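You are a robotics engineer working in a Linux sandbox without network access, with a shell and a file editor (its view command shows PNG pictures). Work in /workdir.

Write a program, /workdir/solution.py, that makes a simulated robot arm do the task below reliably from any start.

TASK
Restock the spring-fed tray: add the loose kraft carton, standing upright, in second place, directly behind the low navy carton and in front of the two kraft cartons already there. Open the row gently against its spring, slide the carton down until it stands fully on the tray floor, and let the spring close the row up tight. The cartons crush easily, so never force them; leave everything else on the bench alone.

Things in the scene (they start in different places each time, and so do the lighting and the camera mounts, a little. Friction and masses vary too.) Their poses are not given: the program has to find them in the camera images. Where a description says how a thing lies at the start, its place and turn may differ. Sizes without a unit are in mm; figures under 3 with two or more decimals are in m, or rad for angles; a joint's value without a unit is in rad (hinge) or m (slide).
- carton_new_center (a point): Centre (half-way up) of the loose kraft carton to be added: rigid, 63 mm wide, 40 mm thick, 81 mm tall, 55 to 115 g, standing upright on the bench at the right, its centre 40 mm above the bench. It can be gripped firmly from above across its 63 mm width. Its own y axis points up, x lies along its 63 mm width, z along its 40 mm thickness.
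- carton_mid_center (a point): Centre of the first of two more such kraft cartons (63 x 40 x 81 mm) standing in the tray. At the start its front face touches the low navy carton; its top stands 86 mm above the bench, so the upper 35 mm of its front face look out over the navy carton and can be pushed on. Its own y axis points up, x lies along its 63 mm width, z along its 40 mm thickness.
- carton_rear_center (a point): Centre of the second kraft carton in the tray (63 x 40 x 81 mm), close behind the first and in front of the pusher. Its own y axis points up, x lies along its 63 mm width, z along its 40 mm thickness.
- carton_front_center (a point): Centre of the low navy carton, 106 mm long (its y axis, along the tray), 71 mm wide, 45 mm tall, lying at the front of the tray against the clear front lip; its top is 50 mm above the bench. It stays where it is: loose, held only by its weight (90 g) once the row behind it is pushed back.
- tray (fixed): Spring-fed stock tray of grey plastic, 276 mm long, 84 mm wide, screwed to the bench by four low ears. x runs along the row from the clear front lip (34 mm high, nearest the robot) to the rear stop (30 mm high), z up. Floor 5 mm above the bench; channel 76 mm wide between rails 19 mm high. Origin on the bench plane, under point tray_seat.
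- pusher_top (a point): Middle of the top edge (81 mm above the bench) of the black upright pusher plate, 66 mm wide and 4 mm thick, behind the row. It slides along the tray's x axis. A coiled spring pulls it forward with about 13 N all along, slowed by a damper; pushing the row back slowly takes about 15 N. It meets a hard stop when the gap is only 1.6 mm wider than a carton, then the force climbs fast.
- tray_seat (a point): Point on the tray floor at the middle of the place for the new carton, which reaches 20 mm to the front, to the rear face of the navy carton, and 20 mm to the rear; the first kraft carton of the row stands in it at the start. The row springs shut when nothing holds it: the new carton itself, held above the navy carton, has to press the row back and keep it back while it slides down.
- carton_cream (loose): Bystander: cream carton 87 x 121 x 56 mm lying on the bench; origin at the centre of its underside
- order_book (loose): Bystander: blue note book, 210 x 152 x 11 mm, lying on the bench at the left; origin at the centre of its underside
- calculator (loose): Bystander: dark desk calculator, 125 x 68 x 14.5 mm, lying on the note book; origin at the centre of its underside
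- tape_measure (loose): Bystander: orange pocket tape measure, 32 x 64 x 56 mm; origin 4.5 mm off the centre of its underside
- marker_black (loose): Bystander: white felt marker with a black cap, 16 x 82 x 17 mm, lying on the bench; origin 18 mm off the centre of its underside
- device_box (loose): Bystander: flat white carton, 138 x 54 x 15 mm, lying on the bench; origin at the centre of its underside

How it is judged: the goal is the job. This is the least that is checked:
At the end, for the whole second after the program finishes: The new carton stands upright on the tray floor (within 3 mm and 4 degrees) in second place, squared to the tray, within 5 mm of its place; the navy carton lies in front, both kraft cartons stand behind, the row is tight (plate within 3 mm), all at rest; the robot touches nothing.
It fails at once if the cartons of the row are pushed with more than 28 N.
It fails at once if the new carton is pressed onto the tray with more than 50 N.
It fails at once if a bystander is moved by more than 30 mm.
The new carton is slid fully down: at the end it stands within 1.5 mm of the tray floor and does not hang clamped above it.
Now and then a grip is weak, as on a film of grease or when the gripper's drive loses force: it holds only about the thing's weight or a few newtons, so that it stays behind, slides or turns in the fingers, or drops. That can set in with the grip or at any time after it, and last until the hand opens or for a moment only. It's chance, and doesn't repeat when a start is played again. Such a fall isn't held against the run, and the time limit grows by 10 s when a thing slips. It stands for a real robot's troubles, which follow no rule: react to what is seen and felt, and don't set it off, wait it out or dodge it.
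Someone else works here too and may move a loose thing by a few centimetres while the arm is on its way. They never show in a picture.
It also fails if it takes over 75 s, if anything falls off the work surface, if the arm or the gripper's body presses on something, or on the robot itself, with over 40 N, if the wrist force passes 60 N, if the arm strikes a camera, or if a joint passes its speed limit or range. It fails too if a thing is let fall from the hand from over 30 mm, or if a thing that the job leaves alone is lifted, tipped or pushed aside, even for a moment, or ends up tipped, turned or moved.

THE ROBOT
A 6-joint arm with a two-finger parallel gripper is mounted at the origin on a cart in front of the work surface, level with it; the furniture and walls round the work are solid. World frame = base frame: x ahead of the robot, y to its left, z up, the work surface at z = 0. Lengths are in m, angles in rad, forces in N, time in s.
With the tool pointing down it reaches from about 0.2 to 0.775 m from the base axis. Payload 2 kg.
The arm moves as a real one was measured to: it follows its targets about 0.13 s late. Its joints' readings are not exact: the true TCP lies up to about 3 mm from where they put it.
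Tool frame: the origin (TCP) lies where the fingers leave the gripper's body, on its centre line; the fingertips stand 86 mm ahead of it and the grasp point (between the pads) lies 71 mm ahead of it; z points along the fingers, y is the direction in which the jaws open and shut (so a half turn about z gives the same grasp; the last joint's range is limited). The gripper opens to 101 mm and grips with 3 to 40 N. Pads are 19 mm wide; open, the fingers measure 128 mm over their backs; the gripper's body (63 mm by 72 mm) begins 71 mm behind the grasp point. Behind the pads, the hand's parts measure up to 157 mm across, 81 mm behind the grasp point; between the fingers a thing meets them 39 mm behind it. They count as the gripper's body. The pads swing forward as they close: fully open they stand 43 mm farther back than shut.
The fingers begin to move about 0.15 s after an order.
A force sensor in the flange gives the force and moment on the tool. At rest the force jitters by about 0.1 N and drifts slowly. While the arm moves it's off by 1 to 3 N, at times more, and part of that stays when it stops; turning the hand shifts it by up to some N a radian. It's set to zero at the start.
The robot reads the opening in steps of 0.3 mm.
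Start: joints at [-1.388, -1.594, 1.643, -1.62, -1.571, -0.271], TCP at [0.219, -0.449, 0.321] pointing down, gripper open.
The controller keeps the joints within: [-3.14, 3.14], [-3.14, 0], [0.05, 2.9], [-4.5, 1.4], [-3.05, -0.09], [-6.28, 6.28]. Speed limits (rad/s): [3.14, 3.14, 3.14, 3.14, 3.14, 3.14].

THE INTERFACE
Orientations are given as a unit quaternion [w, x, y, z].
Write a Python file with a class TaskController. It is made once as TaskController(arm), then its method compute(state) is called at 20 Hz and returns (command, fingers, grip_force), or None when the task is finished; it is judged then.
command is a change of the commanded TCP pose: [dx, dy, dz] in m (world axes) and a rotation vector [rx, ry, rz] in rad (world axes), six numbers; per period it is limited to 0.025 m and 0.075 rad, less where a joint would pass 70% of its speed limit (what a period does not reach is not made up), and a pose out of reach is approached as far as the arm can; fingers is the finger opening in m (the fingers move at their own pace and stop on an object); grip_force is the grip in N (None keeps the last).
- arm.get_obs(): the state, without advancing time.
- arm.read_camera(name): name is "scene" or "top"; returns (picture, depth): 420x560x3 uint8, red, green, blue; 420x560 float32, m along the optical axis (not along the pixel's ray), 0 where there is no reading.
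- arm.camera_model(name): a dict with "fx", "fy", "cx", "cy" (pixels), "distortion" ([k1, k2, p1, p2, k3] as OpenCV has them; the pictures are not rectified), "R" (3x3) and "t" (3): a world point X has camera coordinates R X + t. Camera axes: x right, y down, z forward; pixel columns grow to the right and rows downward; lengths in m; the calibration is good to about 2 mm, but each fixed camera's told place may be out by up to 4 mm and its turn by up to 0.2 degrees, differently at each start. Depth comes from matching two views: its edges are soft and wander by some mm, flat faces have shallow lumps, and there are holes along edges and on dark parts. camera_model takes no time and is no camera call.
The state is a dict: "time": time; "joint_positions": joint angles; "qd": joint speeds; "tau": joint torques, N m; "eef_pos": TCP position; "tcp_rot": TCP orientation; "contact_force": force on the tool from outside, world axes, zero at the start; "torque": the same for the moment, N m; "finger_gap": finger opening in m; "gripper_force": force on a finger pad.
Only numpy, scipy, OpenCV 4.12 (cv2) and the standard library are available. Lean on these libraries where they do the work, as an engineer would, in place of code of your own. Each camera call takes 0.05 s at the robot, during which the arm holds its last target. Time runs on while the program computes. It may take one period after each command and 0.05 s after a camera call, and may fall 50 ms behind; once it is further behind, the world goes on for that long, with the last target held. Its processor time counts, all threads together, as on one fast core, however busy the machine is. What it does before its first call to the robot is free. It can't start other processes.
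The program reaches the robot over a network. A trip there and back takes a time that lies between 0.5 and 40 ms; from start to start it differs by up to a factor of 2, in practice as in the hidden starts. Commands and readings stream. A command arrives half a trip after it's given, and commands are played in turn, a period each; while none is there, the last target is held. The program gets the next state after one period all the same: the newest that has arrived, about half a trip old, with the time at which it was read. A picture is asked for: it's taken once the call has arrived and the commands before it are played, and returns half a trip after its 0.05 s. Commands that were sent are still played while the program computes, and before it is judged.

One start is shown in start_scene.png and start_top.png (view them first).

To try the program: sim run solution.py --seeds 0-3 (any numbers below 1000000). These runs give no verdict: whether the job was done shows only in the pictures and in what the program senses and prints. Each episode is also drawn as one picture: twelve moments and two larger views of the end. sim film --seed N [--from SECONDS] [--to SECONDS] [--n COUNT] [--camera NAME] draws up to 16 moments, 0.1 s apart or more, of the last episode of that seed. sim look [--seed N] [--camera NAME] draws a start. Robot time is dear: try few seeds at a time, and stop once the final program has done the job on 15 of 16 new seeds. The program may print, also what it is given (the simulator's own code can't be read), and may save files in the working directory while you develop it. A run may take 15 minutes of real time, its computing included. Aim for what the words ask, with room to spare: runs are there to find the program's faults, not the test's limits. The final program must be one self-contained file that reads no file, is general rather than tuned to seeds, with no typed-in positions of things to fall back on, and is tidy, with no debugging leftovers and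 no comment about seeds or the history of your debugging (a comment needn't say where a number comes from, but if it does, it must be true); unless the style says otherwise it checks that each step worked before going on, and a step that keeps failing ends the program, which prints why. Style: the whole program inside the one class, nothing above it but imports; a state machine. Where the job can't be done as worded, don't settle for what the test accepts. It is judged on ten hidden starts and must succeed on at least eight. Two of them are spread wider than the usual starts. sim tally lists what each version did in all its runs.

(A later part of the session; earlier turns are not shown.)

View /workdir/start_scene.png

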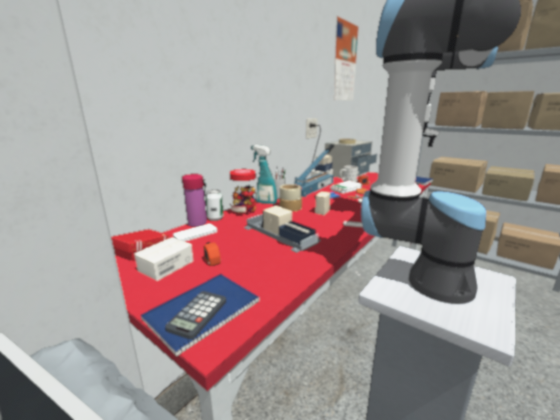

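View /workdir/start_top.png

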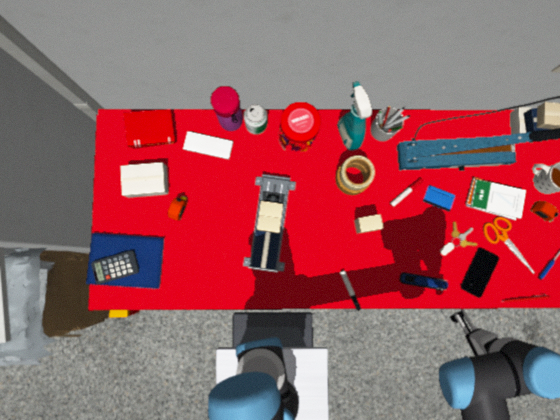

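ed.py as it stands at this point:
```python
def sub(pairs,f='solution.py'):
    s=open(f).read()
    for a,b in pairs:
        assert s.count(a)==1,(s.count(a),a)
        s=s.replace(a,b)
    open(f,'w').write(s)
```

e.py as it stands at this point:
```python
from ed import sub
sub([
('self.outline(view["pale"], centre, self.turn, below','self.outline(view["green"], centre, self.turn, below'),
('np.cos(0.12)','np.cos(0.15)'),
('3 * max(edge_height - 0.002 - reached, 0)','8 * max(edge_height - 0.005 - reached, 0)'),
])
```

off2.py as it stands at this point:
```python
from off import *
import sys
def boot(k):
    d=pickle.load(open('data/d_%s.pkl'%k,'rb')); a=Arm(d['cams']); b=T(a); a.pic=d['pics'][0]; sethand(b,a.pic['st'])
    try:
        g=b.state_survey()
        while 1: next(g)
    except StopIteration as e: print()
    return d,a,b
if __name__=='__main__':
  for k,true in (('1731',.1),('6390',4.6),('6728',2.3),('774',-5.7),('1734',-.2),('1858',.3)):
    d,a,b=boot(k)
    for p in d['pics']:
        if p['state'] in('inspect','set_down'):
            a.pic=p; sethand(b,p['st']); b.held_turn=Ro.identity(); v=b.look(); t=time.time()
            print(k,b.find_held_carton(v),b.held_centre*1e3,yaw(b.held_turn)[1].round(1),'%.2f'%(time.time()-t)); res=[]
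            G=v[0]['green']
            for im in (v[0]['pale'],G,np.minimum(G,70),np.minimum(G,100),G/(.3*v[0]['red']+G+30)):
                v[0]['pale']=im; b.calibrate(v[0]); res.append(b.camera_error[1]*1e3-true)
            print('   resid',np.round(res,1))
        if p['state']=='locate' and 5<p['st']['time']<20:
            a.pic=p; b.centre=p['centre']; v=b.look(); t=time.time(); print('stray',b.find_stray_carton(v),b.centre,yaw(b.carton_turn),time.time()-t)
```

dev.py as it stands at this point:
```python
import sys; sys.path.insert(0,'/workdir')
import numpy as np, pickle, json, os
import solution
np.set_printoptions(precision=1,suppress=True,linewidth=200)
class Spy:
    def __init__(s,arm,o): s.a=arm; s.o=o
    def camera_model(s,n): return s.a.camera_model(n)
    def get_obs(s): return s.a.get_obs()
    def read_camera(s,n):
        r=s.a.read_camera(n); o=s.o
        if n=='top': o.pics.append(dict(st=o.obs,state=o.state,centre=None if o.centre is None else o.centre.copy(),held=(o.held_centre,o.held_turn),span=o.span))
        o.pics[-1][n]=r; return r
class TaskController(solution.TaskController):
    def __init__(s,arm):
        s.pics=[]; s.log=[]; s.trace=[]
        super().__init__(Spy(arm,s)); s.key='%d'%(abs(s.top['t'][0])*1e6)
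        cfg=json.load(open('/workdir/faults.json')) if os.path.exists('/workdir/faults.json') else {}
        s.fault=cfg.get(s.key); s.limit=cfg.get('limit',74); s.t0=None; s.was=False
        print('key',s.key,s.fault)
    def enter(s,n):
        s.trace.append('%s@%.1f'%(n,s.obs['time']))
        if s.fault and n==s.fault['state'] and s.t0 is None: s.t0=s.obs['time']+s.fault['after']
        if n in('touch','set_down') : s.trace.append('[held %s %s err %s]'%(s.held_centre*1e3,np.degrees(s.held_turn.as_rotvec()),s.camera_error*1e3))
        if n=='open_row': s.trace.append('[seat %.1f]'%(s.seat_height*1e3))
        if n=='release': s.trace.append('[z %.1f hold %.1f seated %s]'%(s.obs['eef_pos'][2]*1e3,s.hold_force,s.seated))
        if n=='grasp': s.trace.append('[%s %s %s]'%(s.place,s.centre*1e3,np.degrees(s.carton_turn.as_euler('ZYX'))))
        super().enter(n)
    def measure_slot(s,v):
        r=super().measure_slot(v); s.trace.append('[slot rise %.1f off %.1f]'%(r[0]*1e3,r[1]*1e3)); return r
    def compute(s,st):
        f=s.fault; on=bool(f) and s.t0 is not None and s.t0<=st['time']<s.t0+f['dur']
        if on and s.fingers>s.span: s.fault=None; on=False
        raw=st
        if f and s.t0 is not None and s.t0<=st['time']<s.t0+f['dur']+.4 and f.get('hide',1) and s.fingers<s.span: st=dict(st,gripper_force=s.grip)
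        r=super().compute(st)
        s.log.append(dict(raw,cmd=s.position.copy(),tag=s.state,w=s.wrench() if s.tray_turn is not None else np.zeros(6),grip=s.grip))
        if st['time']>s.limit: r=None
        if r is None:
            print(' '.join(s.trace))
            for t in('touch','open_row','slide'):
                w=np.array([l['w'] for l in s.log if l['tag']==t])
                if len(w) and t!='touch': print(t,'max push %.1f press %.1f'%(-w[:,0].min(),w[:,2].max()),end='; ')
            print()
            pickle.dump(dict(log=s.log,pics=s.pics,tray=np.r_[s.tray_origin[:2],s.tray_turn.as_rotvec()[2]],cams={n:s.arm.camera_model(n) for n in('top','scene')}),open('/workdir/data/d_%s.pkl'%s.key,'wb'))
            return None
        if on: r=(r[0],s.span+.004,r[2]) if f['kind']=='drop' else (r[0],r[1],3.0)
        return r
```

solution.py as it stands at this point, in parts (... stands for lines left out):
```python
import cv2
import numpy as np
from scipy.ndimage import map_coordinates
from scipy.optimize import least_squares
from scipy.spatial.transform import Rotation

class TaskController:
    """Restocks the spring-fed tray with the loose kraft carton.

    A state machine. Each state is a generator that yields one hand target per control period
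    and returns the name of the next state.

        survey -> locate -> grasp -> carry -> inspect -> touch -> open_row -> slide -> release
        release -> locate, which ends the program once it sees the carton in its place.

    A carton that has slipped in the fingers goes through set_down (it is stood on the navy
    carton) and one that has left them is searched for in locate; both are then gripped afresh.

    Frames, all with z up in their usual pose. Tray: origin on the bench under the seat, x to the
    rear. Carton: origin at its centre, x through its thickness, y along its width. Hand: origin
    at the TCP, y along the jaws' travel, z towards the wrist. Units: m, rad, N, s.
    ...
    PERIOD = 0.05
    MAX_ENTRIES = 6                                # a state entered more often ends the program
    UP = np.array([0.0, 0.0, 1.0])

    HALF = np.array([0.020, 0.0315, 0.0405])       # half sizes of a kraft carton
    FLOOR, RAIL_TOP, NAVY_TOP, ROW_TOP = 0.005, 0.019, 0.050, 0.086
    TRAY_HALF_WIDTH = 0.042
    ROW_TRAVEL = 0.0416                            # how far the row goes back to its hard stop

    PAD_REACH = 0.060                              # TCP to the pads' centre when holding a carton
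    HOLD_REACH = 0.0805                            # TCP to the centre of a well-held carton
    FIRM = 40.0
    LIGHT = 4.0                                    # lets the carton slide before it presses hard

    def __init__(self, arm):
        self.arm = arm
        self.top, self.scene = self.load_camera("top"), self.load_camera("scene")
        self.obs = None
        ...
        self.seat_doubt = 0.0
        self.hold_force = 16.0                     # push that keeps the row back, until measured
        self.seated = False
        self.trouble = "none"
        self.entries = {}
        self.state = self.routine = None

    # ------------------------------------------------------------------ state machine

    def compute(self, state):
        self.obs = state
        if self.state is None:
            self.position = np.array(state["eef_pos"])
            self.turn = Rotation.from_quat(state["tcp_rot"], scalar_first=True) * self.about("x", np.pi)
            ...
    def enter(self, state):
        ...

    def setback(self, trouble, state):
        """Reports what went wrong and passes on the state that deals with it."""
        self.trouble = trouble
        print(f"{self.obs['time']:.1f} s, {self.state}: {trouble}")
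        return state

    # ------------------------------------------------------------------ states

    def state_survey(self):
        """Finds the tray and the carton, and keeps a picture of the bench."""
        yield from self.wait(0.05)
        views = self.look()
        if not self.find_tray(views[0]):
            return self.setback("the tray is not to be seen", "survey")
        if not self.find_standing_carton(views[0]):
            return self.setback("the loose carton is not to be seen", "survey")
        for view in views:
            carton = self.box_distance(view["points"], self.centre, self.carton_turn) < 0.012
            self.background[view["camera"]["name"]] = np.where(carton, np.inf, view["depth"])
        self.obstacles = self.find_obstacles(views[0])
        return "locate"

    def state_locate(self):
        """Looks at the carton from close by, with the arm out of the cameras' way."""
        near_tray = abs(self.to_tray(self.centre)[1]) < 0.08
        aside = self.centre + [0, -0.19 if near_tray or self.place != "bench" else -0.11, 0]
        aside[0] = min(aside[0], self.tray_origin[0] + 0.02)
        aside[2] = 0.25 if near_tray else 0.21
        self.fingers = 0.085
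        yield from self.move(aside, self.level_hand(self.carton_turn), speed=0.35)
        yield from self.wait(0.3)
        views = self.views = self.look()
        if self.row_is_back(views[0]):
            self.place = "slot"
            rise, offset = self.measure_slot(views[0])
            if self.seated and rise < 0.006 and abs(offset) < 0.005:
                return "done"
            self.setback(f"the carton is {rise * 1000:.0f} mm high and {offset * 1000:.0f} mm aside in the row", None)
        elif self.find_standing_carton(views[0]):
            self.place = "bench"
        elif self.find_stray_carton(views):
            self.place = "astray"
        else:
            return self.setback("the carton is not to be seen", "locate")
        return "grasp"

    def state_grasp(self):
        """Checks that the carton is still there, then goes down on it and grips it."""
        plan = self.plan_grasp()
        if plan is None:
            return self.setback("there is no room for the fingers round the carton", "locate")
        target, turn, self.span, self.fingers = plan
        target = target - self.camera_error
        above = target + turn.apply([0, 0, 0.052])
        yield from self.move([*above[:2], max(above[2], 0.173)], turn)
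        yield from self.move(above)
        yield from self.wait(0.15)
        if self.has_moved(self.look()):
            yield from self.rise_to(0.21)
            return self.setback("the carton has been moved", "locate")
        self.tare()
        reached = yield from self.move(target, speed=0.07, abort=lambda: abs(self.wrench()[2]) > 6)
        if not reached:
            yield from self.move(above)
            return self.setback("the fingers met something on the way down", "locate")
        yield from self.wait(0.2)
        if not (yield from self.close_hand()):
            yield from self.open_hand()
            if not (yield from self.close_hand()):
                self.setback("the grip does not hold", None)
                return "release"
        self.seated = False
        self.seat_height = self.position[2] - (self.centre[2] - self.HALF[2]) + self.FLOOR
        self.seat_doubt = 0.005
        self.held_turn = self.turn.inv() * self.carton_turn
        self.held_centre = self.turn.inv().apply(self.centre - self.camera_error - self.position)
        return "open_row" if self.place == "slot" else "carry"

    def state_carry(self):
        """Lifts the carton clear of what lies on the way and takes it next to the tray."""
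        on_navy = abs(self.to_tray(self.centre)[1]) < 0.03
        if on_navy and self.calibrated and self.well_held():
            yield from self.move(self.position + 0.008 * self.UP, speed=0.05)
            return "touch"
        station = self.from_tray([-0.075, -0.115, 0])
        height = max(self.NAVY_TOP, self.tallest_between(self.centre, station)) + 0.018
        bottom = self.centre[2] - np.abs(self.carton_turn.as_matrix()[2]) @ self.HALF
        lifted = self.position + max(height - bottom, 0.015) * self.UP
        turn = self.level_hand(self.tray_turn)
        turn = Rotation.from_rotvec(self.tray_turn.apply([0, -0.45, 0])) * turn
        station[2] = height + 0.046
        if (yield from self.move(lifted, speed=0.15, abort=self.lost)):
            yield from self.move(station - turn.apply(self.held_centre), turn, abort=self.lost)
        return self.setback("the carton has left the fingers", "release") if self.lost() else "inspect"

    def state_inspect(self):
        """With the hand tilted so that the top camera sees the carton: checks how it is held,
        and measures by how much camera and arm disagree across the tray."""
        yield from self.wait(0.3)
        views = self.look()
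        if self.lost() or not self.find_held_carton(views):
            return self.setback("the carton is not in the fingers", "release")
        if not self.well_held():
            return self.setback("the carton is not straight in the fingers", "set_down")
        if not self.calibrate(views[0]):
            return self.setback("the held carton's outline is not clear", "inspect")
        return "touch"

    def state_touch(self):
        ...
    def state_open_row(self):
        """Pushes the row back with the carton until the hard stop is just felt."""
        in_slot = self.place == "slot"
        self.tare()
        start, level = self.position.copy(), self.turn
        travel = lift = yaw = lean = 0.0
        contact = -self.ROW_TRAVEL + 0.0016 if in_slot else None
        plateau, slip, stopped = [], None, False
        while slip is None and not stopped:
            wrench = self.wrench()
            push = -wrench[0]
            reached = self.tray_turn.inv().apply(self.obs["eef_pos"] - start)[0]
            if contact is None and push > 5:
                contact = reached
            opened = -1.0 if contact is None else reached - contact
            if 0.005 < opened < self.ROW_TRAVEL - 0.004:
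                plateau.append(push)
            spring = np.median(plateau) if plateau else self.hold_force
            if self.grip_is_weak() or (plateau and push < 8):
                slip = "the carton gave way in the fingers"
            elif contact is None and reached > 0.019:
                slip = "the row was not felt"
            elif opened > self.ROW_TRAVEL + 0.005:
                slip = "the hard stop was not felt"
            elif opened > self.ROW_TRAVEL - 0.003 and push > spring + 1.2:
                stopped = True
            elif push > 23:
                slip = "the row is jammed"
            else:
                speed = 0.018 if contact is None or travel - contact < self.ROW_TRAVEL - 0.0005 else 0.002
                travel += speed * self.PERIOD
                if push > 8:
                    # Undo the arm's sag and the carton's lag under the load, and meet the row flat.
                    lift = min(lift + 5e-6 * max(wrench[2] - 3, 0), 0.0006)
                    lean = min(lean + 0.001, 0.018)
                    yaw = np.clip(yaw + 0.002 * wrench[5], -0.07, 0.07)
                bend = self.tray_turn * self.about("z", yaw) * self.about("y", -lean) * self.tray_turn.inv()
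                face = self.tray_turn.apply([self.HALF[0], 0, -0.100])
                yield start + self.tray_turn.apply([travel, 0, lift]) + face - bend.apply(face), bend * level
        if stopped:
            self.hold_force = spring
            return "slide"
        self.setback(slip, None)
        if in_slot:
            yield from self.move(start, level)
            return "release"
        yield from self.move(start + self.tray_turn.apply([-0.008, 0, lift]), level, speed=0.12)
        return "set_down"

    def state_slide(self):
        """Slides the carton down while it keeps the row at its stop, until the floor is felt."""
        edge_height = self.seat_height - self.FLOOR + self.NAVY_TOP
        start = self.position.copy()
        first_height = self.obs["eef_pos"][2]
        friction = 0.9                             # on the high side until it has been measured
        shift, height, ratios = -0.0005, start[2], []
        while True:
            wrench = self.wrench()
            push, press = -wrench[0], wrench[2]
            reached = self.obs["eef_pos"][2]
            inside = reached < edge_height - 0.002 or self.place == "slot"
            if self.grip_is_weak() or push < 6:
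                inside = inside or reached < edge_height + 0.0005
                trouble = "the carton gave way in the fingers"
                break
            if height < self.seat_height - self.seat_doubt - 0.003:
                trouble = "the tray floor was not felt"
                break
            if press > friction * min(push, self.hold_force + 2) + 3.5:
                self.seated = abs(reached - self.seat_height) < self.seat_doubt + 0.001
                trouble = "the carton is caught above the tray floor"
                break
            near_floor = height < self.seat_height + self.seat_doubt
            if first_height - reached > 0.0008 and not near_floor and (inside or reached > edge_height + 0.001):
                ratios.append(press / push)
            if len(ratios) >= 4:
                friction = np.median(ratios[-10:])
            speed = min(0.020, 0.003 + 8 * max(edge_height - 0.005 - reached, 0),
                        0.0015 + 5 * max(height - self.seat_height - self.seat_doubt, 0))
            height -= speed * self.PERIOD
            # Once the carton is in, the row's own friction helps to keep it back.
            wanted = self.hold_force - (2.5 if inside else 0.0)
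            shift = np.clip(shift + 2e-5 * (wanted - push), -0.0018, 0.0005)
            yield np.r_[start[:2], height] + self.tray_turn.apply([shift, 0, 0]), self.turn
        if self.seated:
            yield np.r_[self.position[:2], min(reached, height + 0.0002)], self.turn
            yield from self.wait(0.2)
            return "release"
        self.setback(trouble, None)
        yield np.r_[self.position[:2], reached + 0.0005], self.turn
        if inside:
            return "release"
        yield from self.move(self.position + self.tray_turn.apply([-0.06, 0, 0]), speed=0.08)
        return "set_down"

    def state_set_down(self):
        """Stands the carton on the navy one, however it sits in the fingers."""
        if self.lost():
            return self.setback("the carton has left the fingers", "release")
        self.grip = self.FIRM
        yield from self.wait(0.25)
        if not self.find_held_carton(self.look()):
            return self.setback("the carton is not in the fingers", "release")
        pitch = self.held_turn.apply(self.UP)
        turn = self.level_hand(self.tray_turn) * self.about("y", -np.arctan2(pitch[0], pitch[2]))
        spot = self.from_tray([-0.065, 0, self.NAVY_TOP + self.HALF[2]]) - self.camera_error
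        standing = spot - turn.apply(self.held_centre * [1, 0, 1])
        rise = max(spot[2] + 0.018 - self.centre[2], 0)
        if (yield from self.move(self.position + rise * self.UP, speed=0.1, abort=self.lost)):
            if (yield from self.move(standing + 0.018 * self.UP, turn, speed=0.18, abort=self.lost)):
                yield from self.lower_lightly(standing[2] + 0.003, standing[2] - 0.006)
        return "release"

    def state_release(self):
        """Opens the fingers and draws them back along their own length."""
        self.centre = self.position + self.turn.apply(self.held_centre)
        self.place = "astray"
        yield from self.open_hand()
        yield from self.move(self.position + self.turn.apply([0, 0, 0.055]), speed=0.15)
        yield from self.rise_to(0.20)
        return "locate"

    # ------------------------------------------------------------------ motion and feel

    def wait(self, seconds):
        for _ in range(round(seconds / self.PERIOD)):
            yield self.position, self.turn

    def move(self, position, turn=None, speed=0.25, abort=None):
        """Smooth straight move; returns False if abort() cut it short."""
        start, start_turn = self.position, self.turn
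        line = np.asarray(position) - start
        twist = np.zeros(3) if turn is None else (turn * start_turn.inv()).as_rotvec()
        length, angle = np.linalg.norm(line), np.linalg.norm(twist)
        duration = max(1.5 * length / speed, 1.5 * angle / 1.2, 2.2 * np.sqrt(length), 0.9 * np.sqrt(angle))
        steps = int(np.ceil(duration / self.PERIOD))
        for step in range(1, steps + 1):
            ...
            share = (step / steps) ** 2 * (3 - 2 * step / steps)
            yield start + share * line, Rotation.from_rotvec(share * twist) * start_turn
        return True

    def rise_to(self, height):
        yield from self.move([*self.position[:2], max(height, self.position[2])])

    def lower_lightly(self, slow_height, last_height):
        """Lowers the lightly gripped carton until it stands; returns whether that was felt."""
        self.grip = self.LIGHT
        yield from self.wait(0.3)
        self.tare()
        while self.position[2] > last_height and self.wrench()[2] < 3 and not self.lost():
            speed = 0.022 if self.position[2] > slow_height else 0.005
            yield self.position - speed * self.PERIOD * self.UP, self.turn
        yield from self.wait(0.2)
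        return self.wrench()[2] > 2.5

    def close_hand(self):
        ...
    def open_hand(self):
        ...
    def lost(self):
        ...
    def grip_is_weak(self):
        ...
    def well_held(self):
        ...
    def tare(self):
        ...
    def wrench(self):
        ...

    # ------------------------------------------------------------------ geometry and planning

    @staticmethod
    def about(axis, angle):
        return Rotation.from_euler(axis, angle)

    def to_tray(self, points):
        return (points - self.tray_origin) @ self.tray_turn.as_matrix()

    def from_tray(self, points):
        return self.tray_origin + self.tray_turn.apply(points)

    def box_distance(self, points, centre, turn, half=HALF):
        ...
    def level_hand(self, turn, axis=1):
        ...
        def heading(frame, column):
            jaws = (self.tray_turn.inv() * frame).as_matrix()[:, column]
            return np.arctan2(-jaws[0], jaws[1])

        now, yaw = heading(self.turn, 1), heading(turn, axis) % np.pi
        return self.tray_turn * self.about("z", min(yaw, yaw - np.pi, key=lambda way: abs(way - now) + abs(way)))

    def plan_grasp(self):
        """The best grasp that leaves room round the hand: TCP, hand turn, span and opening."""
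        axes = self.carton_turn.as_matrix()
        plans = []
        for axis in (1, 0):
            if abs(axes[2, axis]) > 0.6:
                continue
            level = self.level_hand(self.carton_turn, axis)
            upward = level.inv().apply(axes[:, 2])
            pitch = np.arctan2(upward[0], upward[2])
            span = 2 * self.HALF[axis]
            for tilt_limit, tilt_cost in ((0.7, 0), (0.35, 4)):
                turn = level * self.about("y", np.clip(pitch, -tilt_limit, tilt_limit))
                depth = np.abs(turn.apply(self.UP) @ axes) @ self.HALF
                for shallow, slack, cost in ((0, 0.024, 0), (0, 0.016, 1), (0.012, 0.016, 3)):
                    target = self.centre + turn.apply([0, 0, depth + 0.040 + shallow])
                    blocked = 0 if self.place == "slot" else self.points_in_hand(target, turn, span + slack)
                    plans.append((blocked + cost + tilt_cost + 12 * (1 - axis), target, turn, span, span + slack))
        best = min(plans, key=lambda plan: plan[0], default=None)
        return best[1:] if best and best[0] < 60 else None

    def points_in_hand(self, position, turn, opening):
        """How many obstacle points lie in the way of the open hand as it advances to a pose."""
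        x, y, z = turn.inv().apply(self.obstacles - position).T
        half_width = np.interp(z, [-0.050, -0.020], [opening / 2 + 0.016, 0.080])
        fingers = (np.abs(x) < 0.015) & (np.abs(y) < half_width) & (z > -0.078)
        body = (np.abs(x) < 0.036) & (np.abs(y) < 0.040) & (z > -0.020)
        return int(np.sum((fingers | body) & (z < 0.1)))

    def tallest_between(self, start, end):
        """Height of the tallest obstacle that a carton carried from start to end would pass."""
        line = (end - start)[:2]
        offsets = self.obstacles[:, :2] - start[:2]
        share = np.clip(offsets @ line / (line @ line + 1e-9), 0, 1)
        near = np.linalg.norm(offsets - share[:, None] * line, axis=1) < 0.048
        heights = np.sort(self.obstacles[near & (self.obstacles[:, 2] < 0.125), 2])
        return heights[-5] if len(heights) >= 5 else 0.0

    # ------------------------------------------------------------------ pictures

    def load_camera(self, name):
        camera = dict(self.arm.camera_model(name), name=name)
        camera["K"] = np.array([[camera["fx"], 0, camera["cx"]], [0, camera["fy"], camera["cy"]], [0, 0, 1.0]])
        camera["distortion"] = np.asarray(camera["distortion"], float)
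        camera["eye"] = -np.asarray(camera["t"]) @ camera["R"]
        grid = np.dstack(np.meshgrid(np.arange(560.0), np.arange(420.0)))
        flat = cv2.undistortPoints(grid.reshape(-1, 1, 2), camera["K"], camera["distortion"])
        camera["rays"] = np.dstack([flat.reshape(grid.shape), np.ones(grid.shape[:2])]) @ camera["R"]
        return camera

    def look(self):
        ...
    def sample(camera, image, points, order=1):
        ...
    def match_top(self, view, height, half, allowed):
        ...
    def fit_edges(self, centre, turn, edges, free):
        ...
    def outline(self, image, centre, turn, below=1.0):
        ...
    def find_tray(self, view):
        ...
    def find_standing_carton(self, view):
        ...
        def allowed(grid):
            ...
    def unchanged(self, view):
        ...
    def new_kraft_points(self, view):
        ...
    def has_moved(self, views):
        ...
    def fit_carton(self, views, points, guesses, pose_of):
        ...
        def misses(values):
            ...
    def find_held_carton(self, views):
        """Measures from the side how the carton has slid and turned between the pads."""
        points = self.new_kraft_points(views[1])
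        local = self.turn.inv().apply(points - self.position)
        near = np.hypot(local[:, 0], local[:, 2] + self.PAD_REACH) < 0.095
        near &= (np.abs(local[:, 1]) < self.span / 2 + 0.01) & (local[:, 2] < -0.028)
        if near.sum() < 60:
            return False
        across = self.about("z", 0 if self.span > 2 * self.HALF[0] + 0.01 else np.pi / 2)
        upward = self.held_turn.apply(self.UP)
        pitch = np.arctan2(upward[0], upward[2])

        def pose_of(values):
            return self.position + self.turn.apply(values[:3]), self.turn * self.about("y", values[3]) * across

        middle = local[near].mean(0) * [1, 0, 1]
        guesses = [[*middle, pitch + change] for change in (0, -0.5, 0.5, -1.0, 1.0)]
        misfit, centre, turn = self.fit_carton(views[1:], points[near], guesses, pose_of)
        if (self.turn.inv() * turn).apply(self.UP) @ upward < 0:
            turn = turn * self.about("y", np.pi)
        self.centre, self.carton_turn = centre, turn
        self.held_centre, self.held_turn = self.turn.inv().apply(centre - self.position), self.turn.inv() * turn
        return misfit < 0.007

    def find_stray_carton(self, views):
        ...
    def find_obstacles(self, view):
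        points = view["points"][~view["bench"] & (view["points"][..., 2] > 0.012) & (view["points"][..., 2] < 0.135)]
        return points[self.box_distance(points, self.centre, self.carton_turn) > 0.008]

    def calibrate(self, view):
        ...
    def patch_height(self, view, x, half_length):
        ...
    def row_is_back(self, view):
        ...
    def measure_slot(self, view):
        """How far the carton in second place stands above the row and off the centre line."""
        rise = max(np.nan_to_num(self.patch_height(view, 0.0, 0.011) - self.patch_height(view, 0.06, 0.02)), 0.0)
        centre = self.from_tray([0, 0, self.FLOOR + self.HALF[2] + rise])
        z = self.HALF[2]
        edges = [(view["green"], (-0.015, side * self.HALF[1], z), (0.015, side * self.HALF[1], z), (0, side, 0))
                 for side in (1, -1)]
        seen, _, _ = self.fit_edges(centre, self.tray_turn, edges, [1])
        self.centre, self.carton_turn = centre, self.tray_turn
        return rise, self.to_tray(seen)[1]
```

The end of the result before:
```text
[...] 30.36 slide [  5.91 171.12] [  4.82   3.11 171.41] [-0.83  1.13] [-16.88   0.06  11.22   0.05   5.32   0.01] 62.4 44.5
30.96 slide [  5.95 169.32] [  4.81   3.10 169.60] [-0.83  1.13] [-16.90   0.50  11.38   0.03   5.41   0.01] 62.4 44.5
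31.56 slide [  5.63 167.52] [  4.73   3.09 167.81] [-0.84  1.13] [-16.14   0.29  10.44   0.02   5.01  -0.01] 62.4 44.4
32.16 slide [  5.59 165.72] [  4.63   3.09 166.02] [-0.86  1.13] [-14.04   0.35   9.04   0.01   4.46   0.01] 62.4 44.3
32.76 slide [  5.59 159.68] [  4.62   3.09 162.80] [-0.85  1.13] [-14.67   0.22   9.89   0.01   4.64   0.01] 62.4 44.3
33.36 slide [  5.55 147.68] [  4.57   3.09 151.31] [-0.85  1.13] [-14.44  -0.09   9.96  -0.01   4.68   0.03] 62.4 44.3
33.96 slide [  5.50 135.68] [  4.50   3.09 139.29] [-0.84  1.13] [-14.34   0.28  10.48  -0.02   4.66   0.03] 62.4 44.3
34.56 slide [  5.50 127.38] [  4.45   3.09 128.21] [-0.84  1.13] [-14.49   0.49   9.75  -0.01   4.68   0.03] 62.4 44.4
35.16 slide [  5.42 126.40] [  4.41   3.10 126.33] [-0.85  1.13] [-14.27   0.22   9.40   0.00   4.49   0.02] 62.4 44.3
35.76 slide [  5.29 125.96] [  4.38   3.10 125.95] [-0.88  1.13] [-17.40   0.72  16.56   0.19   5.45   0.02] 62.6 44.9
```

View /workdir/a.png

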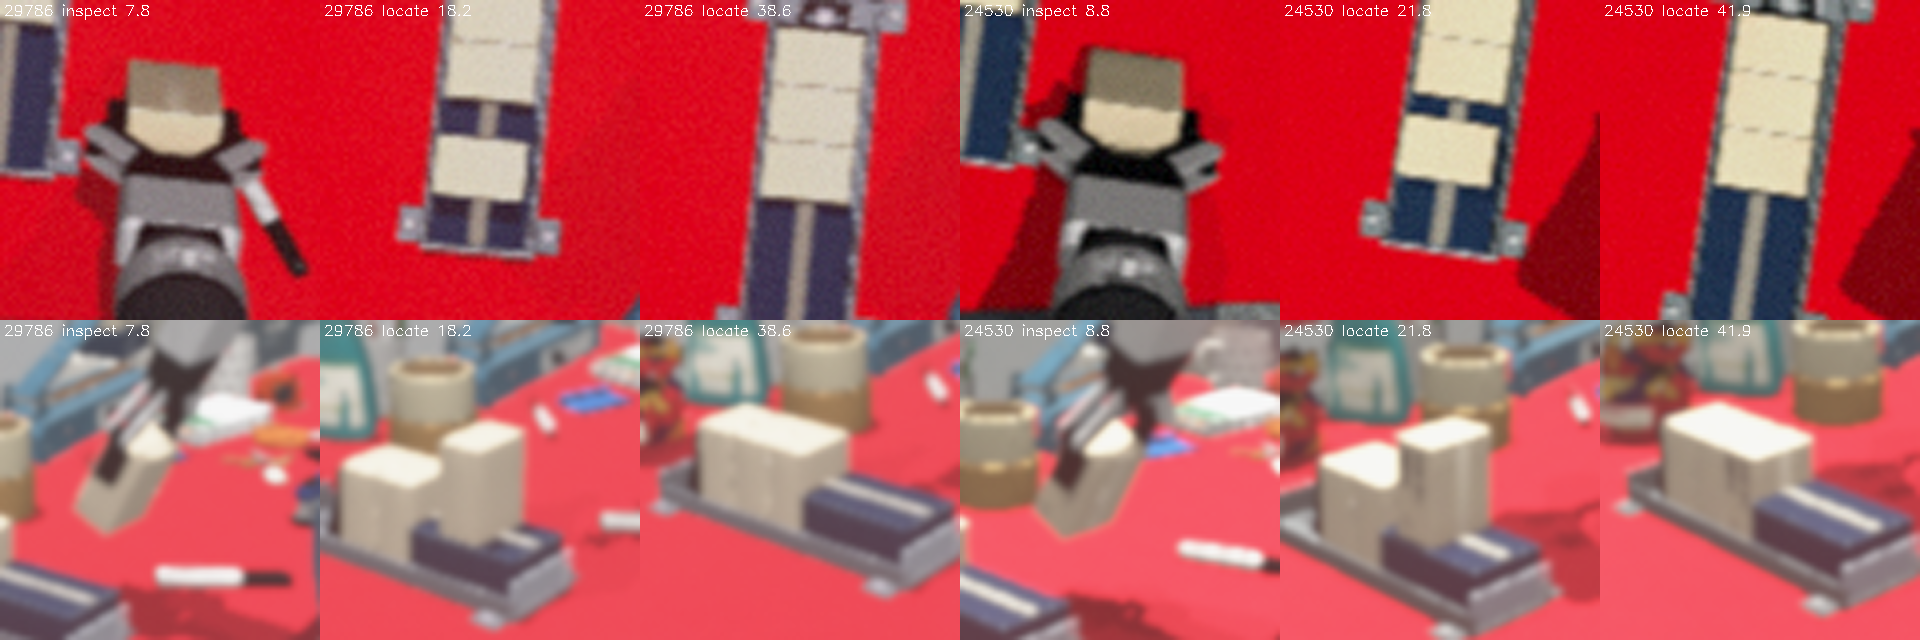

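```bash
cd /workdir; cat > e.py <<'E'
from ed import sub
sub([
("o.pics[-1][n]=r; return r","o.pics[-1][n]=r\n        if n=='scene': o.put('pic',o.pics[-1])\n        return r"),
("        print('key',s.key,s.fault)","        print('key',s.key,s.fault); s.out=open('/workdir/data/s_%s.pkl'%s.key,'wb'); s.put('cams',{n:arm.camera_model(n) for n in('top','scene')})\n    def put(s,k,v): pickle.dump((k,v),s.out); s.out.flush()"),
("        super().enter(n)","        s.put('trace',s.trace)\n        if n=='locate': s.put('tray',np.r_[s.tray_origin[:2],s.tray_turn.as_rotvec()[2]])\n        super().enter(n)"),
("        if st['time']>s.limit","        s.put('log',s.log[-1])\n        if st['time']>s.limit"),
("            pickle.dump(dict(log","            0 and pickle.dump(dict(log"),
],'dev.py')
E
python3 e.py
cat > conv.py <<'E'
import pickle,sys,glob,os
for f in glob.glob('data/s_*.pkl'):
    d=dict(log=[],pics=[]); h=open(f,'rb')
    try:
        while 1:
            k,v=pickle.load(h)
            if k=='log': d['log'].append(v)
            elif k=='pic': d['pics'].append(v)
            else: d[k]=v
    except Exception: pass
    pickle.dump(d,open(f.replace('s_','d_'),'wb')); os.remove(f)
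    if not d['trace'][-1].startswith('done') and 'done@' not in ' '.join(d['trace']): print(f,' '.join(d['trace']))
E
sim film --seed 5 --from 30 --to 47 --n 4
```

View /workdir/pics/film_29_5.png

```text
picture: /workdir/pics/part_5_5.png
```

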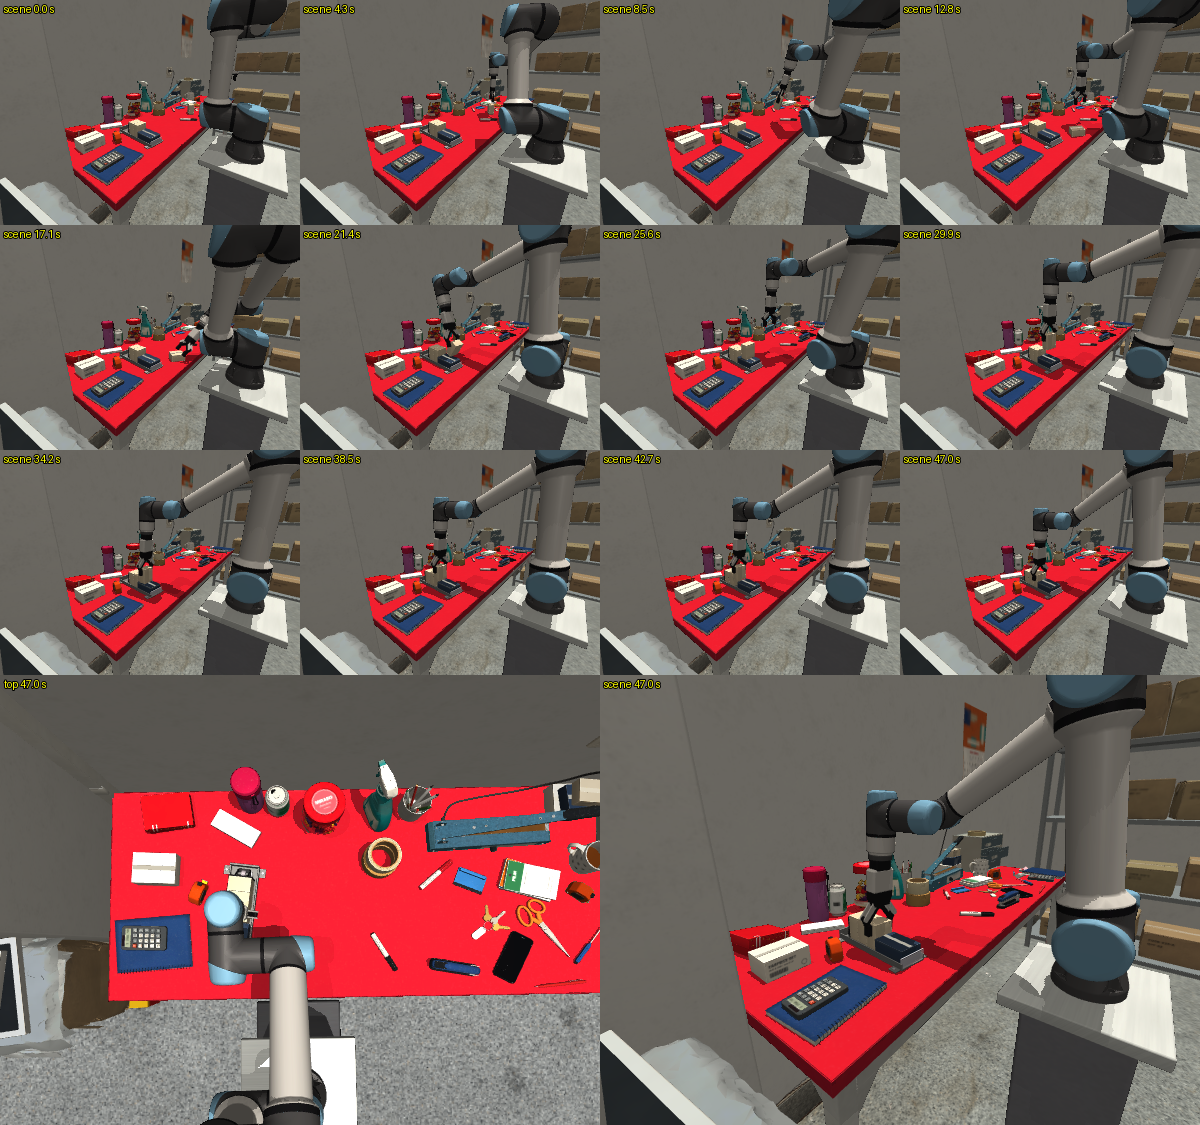

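```bash
cd /workdir; cat > e.py <<'E'
from ed import sub
s=open('solution.py').read()
def block(start,end,new):
    global s
    a=s.index(start); b=s.index(end,a); s=s[:a]+new+s[b:]
block('    def state_locate','    def state_grasp','''    def state_locate(self):
        """Looks at the carton from close by, with the arm out of the cameras' way."""
        yield from self.step_aside(0.11 if self.place == "bench" else 0.19)
        views = self.views = self.look()
        if self.row_is_back(views[0]):
            self.place = "slot"
            self.measure_slot(views[0])
        elif self.find_standing_carton(views[0]):
            self.place = "bench"
        elif self.find_stray_carton(views):
            self.place = "astray"
        else:
            self.place = "astray"
            return self.setback("the carton is not to be seen", "locate")
        return "grasp"

''')
block('    def state_carry','    def state_inspect','''    def state_carry(self):
        """Lifts the carton clear of what lies on the way and shows it to the cameras by the tray."""
        on_navy = abs(self.to_tray(self.centre)[1]) < 0.03
        if on_navy and self.calibrated and self.well_held():
            yield from self.move(self.position + 0.008 * self.UP, speed=0.05)
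            return "touch"
        turn = self.tray_turn * self.about("y", -0.45) * self.tray_turn.inv() * self.level_hand(self.tray_turn)
        for aside in np.arange(0.115, 0.26, 0.02):
            station = self.from_tray([-0.070, -aside, 0])
            height = max(self.NAVY_TOP, self.tallest_between(self.centre, station)) + 0.018
            target = station + (height + 0.046) * self.UP - turn.apply(self.held_centre)
            if self.wrist_is_free(target, turn):
                break
        rise = max(height - self.centre[2] + self.half_height(self.carton_turn), 0.015)
        if (yield from self.move(self.position + rise * self.UP, speed=0.15, abort=self.lost)):
            yield from self.move(target, turn, abort=self.lost)
        return self.setback("the carton has left the fingers", "release") if self.lost() else "inspect"

''')
block('    def state_set_down','    # -----------------','''    def state_set_down(self):
        """Stands the carton on the navy one, however it sits in the fingers."""
        self.grip = self.FIRM
        yield from self.wait(0.25)
        self.find_held_carton(self.look())
        yield from self.wait(self.PERIOD)
        if self.lost():
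            return self.setback("the carton has left the fingers", "release")
        standing, turn = self.plan_set_down()
        rise = max(self.NAVY_TOP + 0.062 - (self.position + self.turn.apply(self.held_centre))[2], 0)
        if (yield from self.move(self.position + rise * self.UP, speed=0.1, abort=self.lost)):
            if (yield from self.move(standing + 0.018 * self.UP, turn, speed=0.18, abort=self.lost)):
                yield from self.lower_lightly(standing[2] + 0.008, standing[2] + 0.001)
        return "release"

    def state_release(self):
        """Opens the fingers and draws them back along their own length."""
        self.centre = self.position + self.turn.apply(self.held_centre)
        self.place = "astray"
        yield from self.open_hand()
        yield from self.move(self.position + self.turn.apply([0, 0, 0.055]), speed=0.15)
        yield from self.rise_to(0.20)
        return "verify" if self.seated else "locate"

    def state_verify(self):
        """Checks in the top picture that the carton is flush with the row and on its centre line."""
        yield from self.step_aside(0.19)
        view = self.look()[0]
        if not self.row_is_back(view):
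            return self.setback("the row is not three cartons long", "locate")
        rise, offset = self.measure_slot(view)
        if rise < 0.006 and abs(offset) < 0.005:
            return "done"
        trouble = f"the carton stands {rise * 1000:.0f} mm high and {offset * 1000:.0f} mm off the centre line"
        return self.setback(trouble, "locate" if self.entries["verify"] == 1 else "failed")

''')
block('    def plan_grasp','    def points_in_hand','''    def plan_grasp(self):
        """The best grasp that leaves room round the hand: TCP, hand turn, span and opening."""
        axes = self.carton_turn.as_matrix()
        pad_point = self.centre + (self.HOLD_REACH - self.PAD_REACH) * axes[:, 2]
        plans = []
        for axis in (1, 0):
            if abs(axes[2, axis]) > 0.6:
                continue
            level = self.level_hand(self.carton_turn, axis)
            pitch = self.pitch_of(level.inv() * self.carton_turn)
            span = 2 * self.HALF[axis]
            for tilt_limit, tilt_cost in ((0.8, 0), (0.6, 2), (0.35, 6), (0.0, 20)):
                tilt = np.clip(pitch, -tilt_limit, tilt_limit)
                turn = level * self.about("y", tilt)
                for shallow, slack, cost in ((0, 0.024, 0), (0, 0.016, 1), (0.008, 0.016, 5)):
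                    reach = self.PAD_REACH + shallow + 0.007 * min(2 * abs(pitch - tilt), 1)
                    target = pad_point + turn.apply([0, 0, reach])
                    if self.place != "slot":
                        cost += self.points_in_hand(target, turn, span + slack)
                    if tilt_limit == 0 or self.wrist_is_free(target, turn):
                        plans.append((cost + tilt_cost + 25 * (1 - axis), target, turn, span, span + slack))
        best = min(plans, key=lambda plan: plan[0], default=None)
        return best[1:] if best and best[0] < 80 else None

    def plan_set_down(self):
        """The hand pose that stands the carton on the navy one, turned until the wrist has room.

        A carton that is far askew in the fingers is left a little tilted; it rights itself."""
        pitch = self.pitch_of(self.held_turn)
        tilt_limit = np.clip(abs(pitch) - 0.17, 0.5, 1.05)
        lean = self.about("y", -np.clip(pitch, -tilt_limit, tilt_limit))
        for yaw in np.radians([0, 30, -30, 50, -50, 70, -70, 90, -90]):
            turn = self.level_hand(self.tray_turn) * self.about("z", yaw) * lean
            spot = self.from_tray([-0.070, 0, self.NAVY_TOP + self.half_height(turn * self.held_turn)])
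            position = spot - self.camera_error - turn.apply(self.held_centre * [1, 0, 1])
            if self.wrist_is_free(position, turn):
                break
        return position, turn

    def wrist_is_free(self, position, turn):
        """Whether the wrist of a tilted hand keeps clear of the arm's own base and of tall things."""
        wrist = position + turn.apply([0, 0, self.WRIST_REACH])
        least_radius = np.interp(wrist[2], [0.30, 0.42], [0.30, 0.24])
        return np.hypot(*wrist[:2]) > least_radius and np.sum(np.linalg.norm(self.obstacles - wrist, axis=1) < 0.14) < 5

''')
open('solution.py','w').write(s)
sub([
('''    HOLD_REACH = 0.0805                            # TCP to the centre of a well-held carton
''','''    HOLD_REACH = 0.083                             # TCP to the centre of a well-held carton
    WRIST_REACH = 0.247                            # TCP back to the middle of the wrist
'''),
('''slide -> release
        release -> locate, which ends the program once it sees the carton in its place.
''','''slide -> release
        -> verify -> done
'''),
('''        views = self.look()
        if self.lost() or not self.find_held_carton(views):
            return self.setback("the carton is not in the fingers", "release")
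''','''        views = self.look()
        self.find_held_carton(views)
        yield from self.wait(self.PERIOD)
        if self.lost():
            return self.setback("the carton has left the fingers", "release")
'''),
('''"the held carton's outline is not clear", "inspect")''','''"the held carton's outline is not clear", "inspect" if self.entries["inspect"] % 2 else "set_down")'''),
('0, -0.100])','0, -0.103])'),
('''                        0.0015 + 5 * max(height - self.seat_height - self.seat_doubt, 0))
''','''                        0.0045 + 5 * max(height - rail_height - 0.002, 0), 0.0015 if near_floor else 1)
'''),
('''        start = self.position.copy()
        first_height''','''        rail_height = self.seat_height - self.FLOOR + self.RAIL_TOP
        start = self.position.copy()
        first_height'''),
('''            speed = min(0.020, 0.003''','''            # The arm is stiff and lags, so it creeps wherever the carton could meet something.
            speed = min(0.022, 0.003'''),
('''    def lower_lightly(''','''    def step_aside(self, distance):
        """Takes the open hand to the right of where the carton is thought to be."""
        aside = [min(self.centre[0], self.tray_origin[0] + 0.02), self.centre[1] - distance, 0.14 + 0.6 * distance]
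        self.fingers = 0.087
        turn = self.level_hand(self.carton_turn if self.place == "bench" else self.turn)
        yield from self.move(aside, turn, speed=0.35)
        yield from self.wait(0.3)

    def lower_lightly('''),
('''    def to_tray(''','''    def pitch_of(self, turn):
        """The angle about y by which a frame's z axis leans."""
        upward = turn.apply(self.UP)
        return np.arctan2(upward[0], upward[2])

    def half_height(self, turn):
        return np.abs(turn.as_matrix()[2]) @ self.HALF

    def to_tray('''),
('''        heights = np.sort(self.obstacles[near & (self.obstacles[:, 2] < 0.125), 2])''','''        heights = np.sort(self.obstacles[near, 2])'''),
('''        points = view["points"][~view["bench"] & (view["points"][..., 2] > 0.012) & (view["points"][..., 2] < 0.135)]
''','''        """The points that stand up from the bench, without the carton and the parked arm."""
        points = view["points"][~view["bench"] & (view["points"][..., 2] > 0.012)]
        points = points[(points[:, 2] < 0.06) | (points[:, 0] > self.position[0] + 0.12)]
'''),
('''        if near.sum() < 60:
            return False
''','''        if near.sum() < 60:
            return
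'''),
('''        upward = self.held_turn.apply(self.UP)
        pitch = np.arctan2(upward[0], upward[2])

''','''        pitch = self.pitch_of(self.held_turn)

'''),
('''        if (self.turn.inv() * turn).apply(self.UP) @ upward < 0:
            turn = turn * self.about("y", np.pi)
        self.centre, self.carton_turn = centre, turn
        self.held_centre, self.held_turn = self.turn.inv().apply(centre - self.position), self.turn.inv() * turn
        return misfit < 0.007
''','''        if misfit < 0.007:
            self.held_centre, self.held_turn = self.turn.inv().apply(centre - self.position), self.turn.inv() * turn
            if np.cos(self.pitch_of(self.held_turn) - pitch) < 0:
                self.held_turn = self.about("y", np.pi) * self.held_turn
'''),
('''turned between the pads."""''','''turned between the pads.

        Without a clear view of it, the pose from the grasp stands; touch checks that by feel."""'''),
('''        edges = [(view["green"], (-0.015,''','''        # Brightening the bench keeps the rails' outer edges from outdoing the carton's own.
        image = np.maximum(view["green"], 0.55 * view["red"])
        edges = [(image, (-0.015,'''),
])
sub([("'grasp': s.trace","'grasp': s.trace")],'dev.py')
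E
python3 e.py
cat > off3.py <<'E'
from off2 import *
for k in sys.argv[1:]:
    d,a,b=boot(k); a.pic=d['pics'][-1]; v=b.look(); print(k,b.row_is_back(v[0]),np.array(b.measure_slot(v[0]))*1e3)
E
python3 off3.py 1731 6390 6728 774 1734 1858 29786 24530 | grep True
python3 - <<'E'
import json; f=json.load(open('/workdir/faults.json'))
json.dump(f,open('/workdir/faults.json','w'))
E
sim run dev.py --seeds 1; sim run dev.py --seeds 3-5; python3 conv.py
```

```text
 found 1.001731 True [0.9365 0.0143]
 found 1.006390 True [ 0.     -1.0669]
 found 1.006728 True [ 0.     -0.1351]
 found 1.00774 True [ 2.2503 -1.5241]
 found 1.001734 True [ 0.    -0.535]
 found 1.001858 True [ 0.     -0.7865]
 found 0.7129786 True [0.     1.0233]
 found 1.0024530 True [ 2.8421 -0.9053]
seed 1: ran (46.46 s, 0.53 s of it while the program computed)
  peaks (forces smoothed over 0.04 s; joint_speed as a share of its limit): {'wrist_N': 23.64, 'joint_speed': 0.45}
  printed:
    key 6390 {'state': 'open_row', 'after': 3.6, 'dur': 0.5, 'kind': 'weak'}
    15.3 s, open_row: the carton gave way in the fingers
    Done: the carton stands in second place and the row is closed.
    survey@0.0 locate@0.0 grasp@2.0 [bench [ 425.5 -367.8   40.5] [-6.  0.  0.]] carry@5.0 inspect@7.6 touch@8.1 [held [  4.3   3.5 -84.1] [-0.  -0.3 -0. ] err [-1.2  4.3  0. ]] open_row@11.6 [seat 128.7] set_down@16.1 [held [  4.3   3.5 -84.1] [-0.  -0.3 -0. ] err [-1.2  4.3  0. ]] release@19.5 [z 163.6 hold 16.0 seated False] locate@20.6 grasp@21.8 [astray [415.2  58.1  90.5] [41.6  0.   0. ]] carry@25.5 touch@25.7 [held [ -0.   0. -83.] [0. 0. 0.] err [-1.2  4.3  0. ]] open_row@28.3 [seat 128.1] slide@34.0 release@42.3 [z 128.6 hold 17.8 seated True] verify@43.7 [slot rise 0.0 off 1.3] done@45.0
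    open_row max push 19.0 press 12.2; slide max push 20.4 press 17.7; 
seed 1 drawn, picture: /workdir/pics/film_30_1.png
1 run
seed 3: ran (49.18 s, 1.03 s of it while the program computed)
  peaks (forces smoothed over 0.04 s; joint_speed as a share of its limit): {'wrist_N': 22.46, 'joint_speed': 0.55}; upsets: ['carton_new was moved 25 mm at 1.1 s']
  printed:
    key 774 {'state': 'carry', 'after': 1.5, 'dur': 0.5, 'kind': 'drop'}
    7.5 s, carry: the carton has left the fingers
    17.1 s, inspect: the carton is not straight in the fingers
    Done: the carton stands in second place and the row is closed.
    survey@0.0 locate@0.1 grasp@2.0 [bench [ 500.3 -235.6   40.5] [-70.6   0.    0. ]] carry@5.2 release@7.5 [z 189.0 hold 16.0 seated False] locate@8.5 grasp@9.8 [astray [ 524.6 -193.4   18.2] [ 39.2  83.8 -17.5]] carry@14.5 inspect@16.5 set_down@17.1 [held [-14.2  -3.3 -67.5] [ 0.  70.3 -0. ] err [0. 0. 0.]] release@20.1 [z 147.4 hold 16.0 seated False] locate@21.6 grasp@23.2 [astray [ 370.7 -113.3   90.5] [50.7  0.   0. ]] carry@26.8 inspect@28.4 touch@28.9 [held [  1.9  -1.9 -80.1] [-0.  -1.8 -0. ] err [ 0.3 -5.5 -0. ]] open_row@31.8 [seat 131.8] slide@36.5 release@45.1 [z 132.1 hold 15.4 seated True] verify@46.4 [slot rise 2.9 off 0.7] done@47.7
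    open_row max push 17.5 press 12.1; slide max push 18.6 press 17.1; 
seed 4: ran (48.48 s, 0.62 s of it while the program computed)
  peaks (forces smoothed over 0.04 s; joint_speed as a share of its limit): {'wrist_N': 26.55, 'joint_speed': 0.44}
  printed:
    key 1734 {'state': 'slide', 'after': 0.3, 'dur': 100, 'kind': 'weak'}
    16.7 s, slide: the carton gave way in the fingers
    Done: the carton stands in second place and the row is closed.
    survey@0.0 locate@0.0 grasp@2.2 [bench [ 560.5 -179.8   40.5] [-67.4   0.    0. ]] carry@5.4 inspect@7.5 touch@8.0 [held [ -3.3  -5.1 -81.6] [0.  0.9 0. ] err [-0.1 -0.4  0. ]] open_row@11.5 [seat 128.8] slide@16.3 set_down@17.9 [held [ -3.3  -5.1 -81.6] [0.  0.9 0. ] err [-0.1 -0.4  0. ]] release@21.2 [z 162.3 hold 15.4 seated False] locate@22.3 grasp@23.7 [astray [421.   63.5  90.5] [-49.2   0.    0. ]] carry@27.4 touch@27.7 [held [  0.  -0. -83.] [-0. -0.  0.] err [-0.1 -0.4  0. ]] open_row@30.4 [seat 128.4] slide@36.0 release@44.3 [z 128.8 hold 16.9 seated True] verify@45.7 [slot rise 5.0 off 0.7] done@47.0
    open_row max push 17.9 press 11.2; slide max push 19.8 press 19.5; 
seed 5: ran (60.4 s, 0.97 s of it while the program computed)
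  peaks (forces smoothed over 0.04 s; joint_speed as a share of its limit): {'wrist_N': 22.13, 'joint_speed': 0.41}
  printed:
    key 1858 {'state': 'inspect', 'after': 0.0, 'dur': 0.5, 'kind': 'drop'}
    6.4 s, carry: the carton has left the fingers
    16.8 s, inspect: the carton is not straight in the fingers
    17.2 s, set_down: the carton has left the fingers
    25.9 s, inspect: the carton is not straight in the fingers
    Done: the carton stands in second place and the row is closed.
    survey@0.0 locate@0.0 grasp@2.8 [bench [ 440.3 -404.    40.5] [33.7  0.   0. ]] carry@5.9 release@6.4 [z 157.4 hold 16.0 seated False] locate@7.5 grasp@8.8 [bench [ 439.8 -404.6   40.5] [31.7  0.   0. ]] carry@12.4 inspect@16.3 set_down@16.8 [held [  -7.     4.9 -116.7] [-0.  43.3 -0. ] err [0. 0. 0.]] release@17.2 [z 227.9 hold 16.0 seated False] locate@18.3 grasp@19.6 [astray [365.9  56.7  18.1] [147.7  82.6 -31.6]] carry@23.9 inspect@25.3 set_down@25.9 [held [ 26.5  -1.  -65. ] [  0.  -92.7   0. ] err [0. 0. 0.]] release@30.5 [z 148.6 hold 16.0 seated False] locate@31.9 grasp@33.6 [astray [440.8 166.4  90.5] [-10.4   0.    0. ]] carry@37.2 inspect@38.6 touch@39.1 [held [ -3.8  -2.9 -82.5] [-0.  -2.3 -0. ] err [0.1 0.6 0. ]] open_row@42.7 [seat 128.3] slide@48.0 release@56.3 [z 128.8 hold 15.4 seated True] verify@57.7 [slot rise 0.0 off -1.3] done@59.0
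    open_row max push 16.4 press 9.3; slide max push 17.7 press 15.5; 
seed 3 drawn, picture: /workdir/pics/film_33_3.png
seed 4 drawn, picture: /workdir/pics/film_33_4.png
seed 5 drawn, picture: /workdir/pics/film_33_5.png
3 run
```

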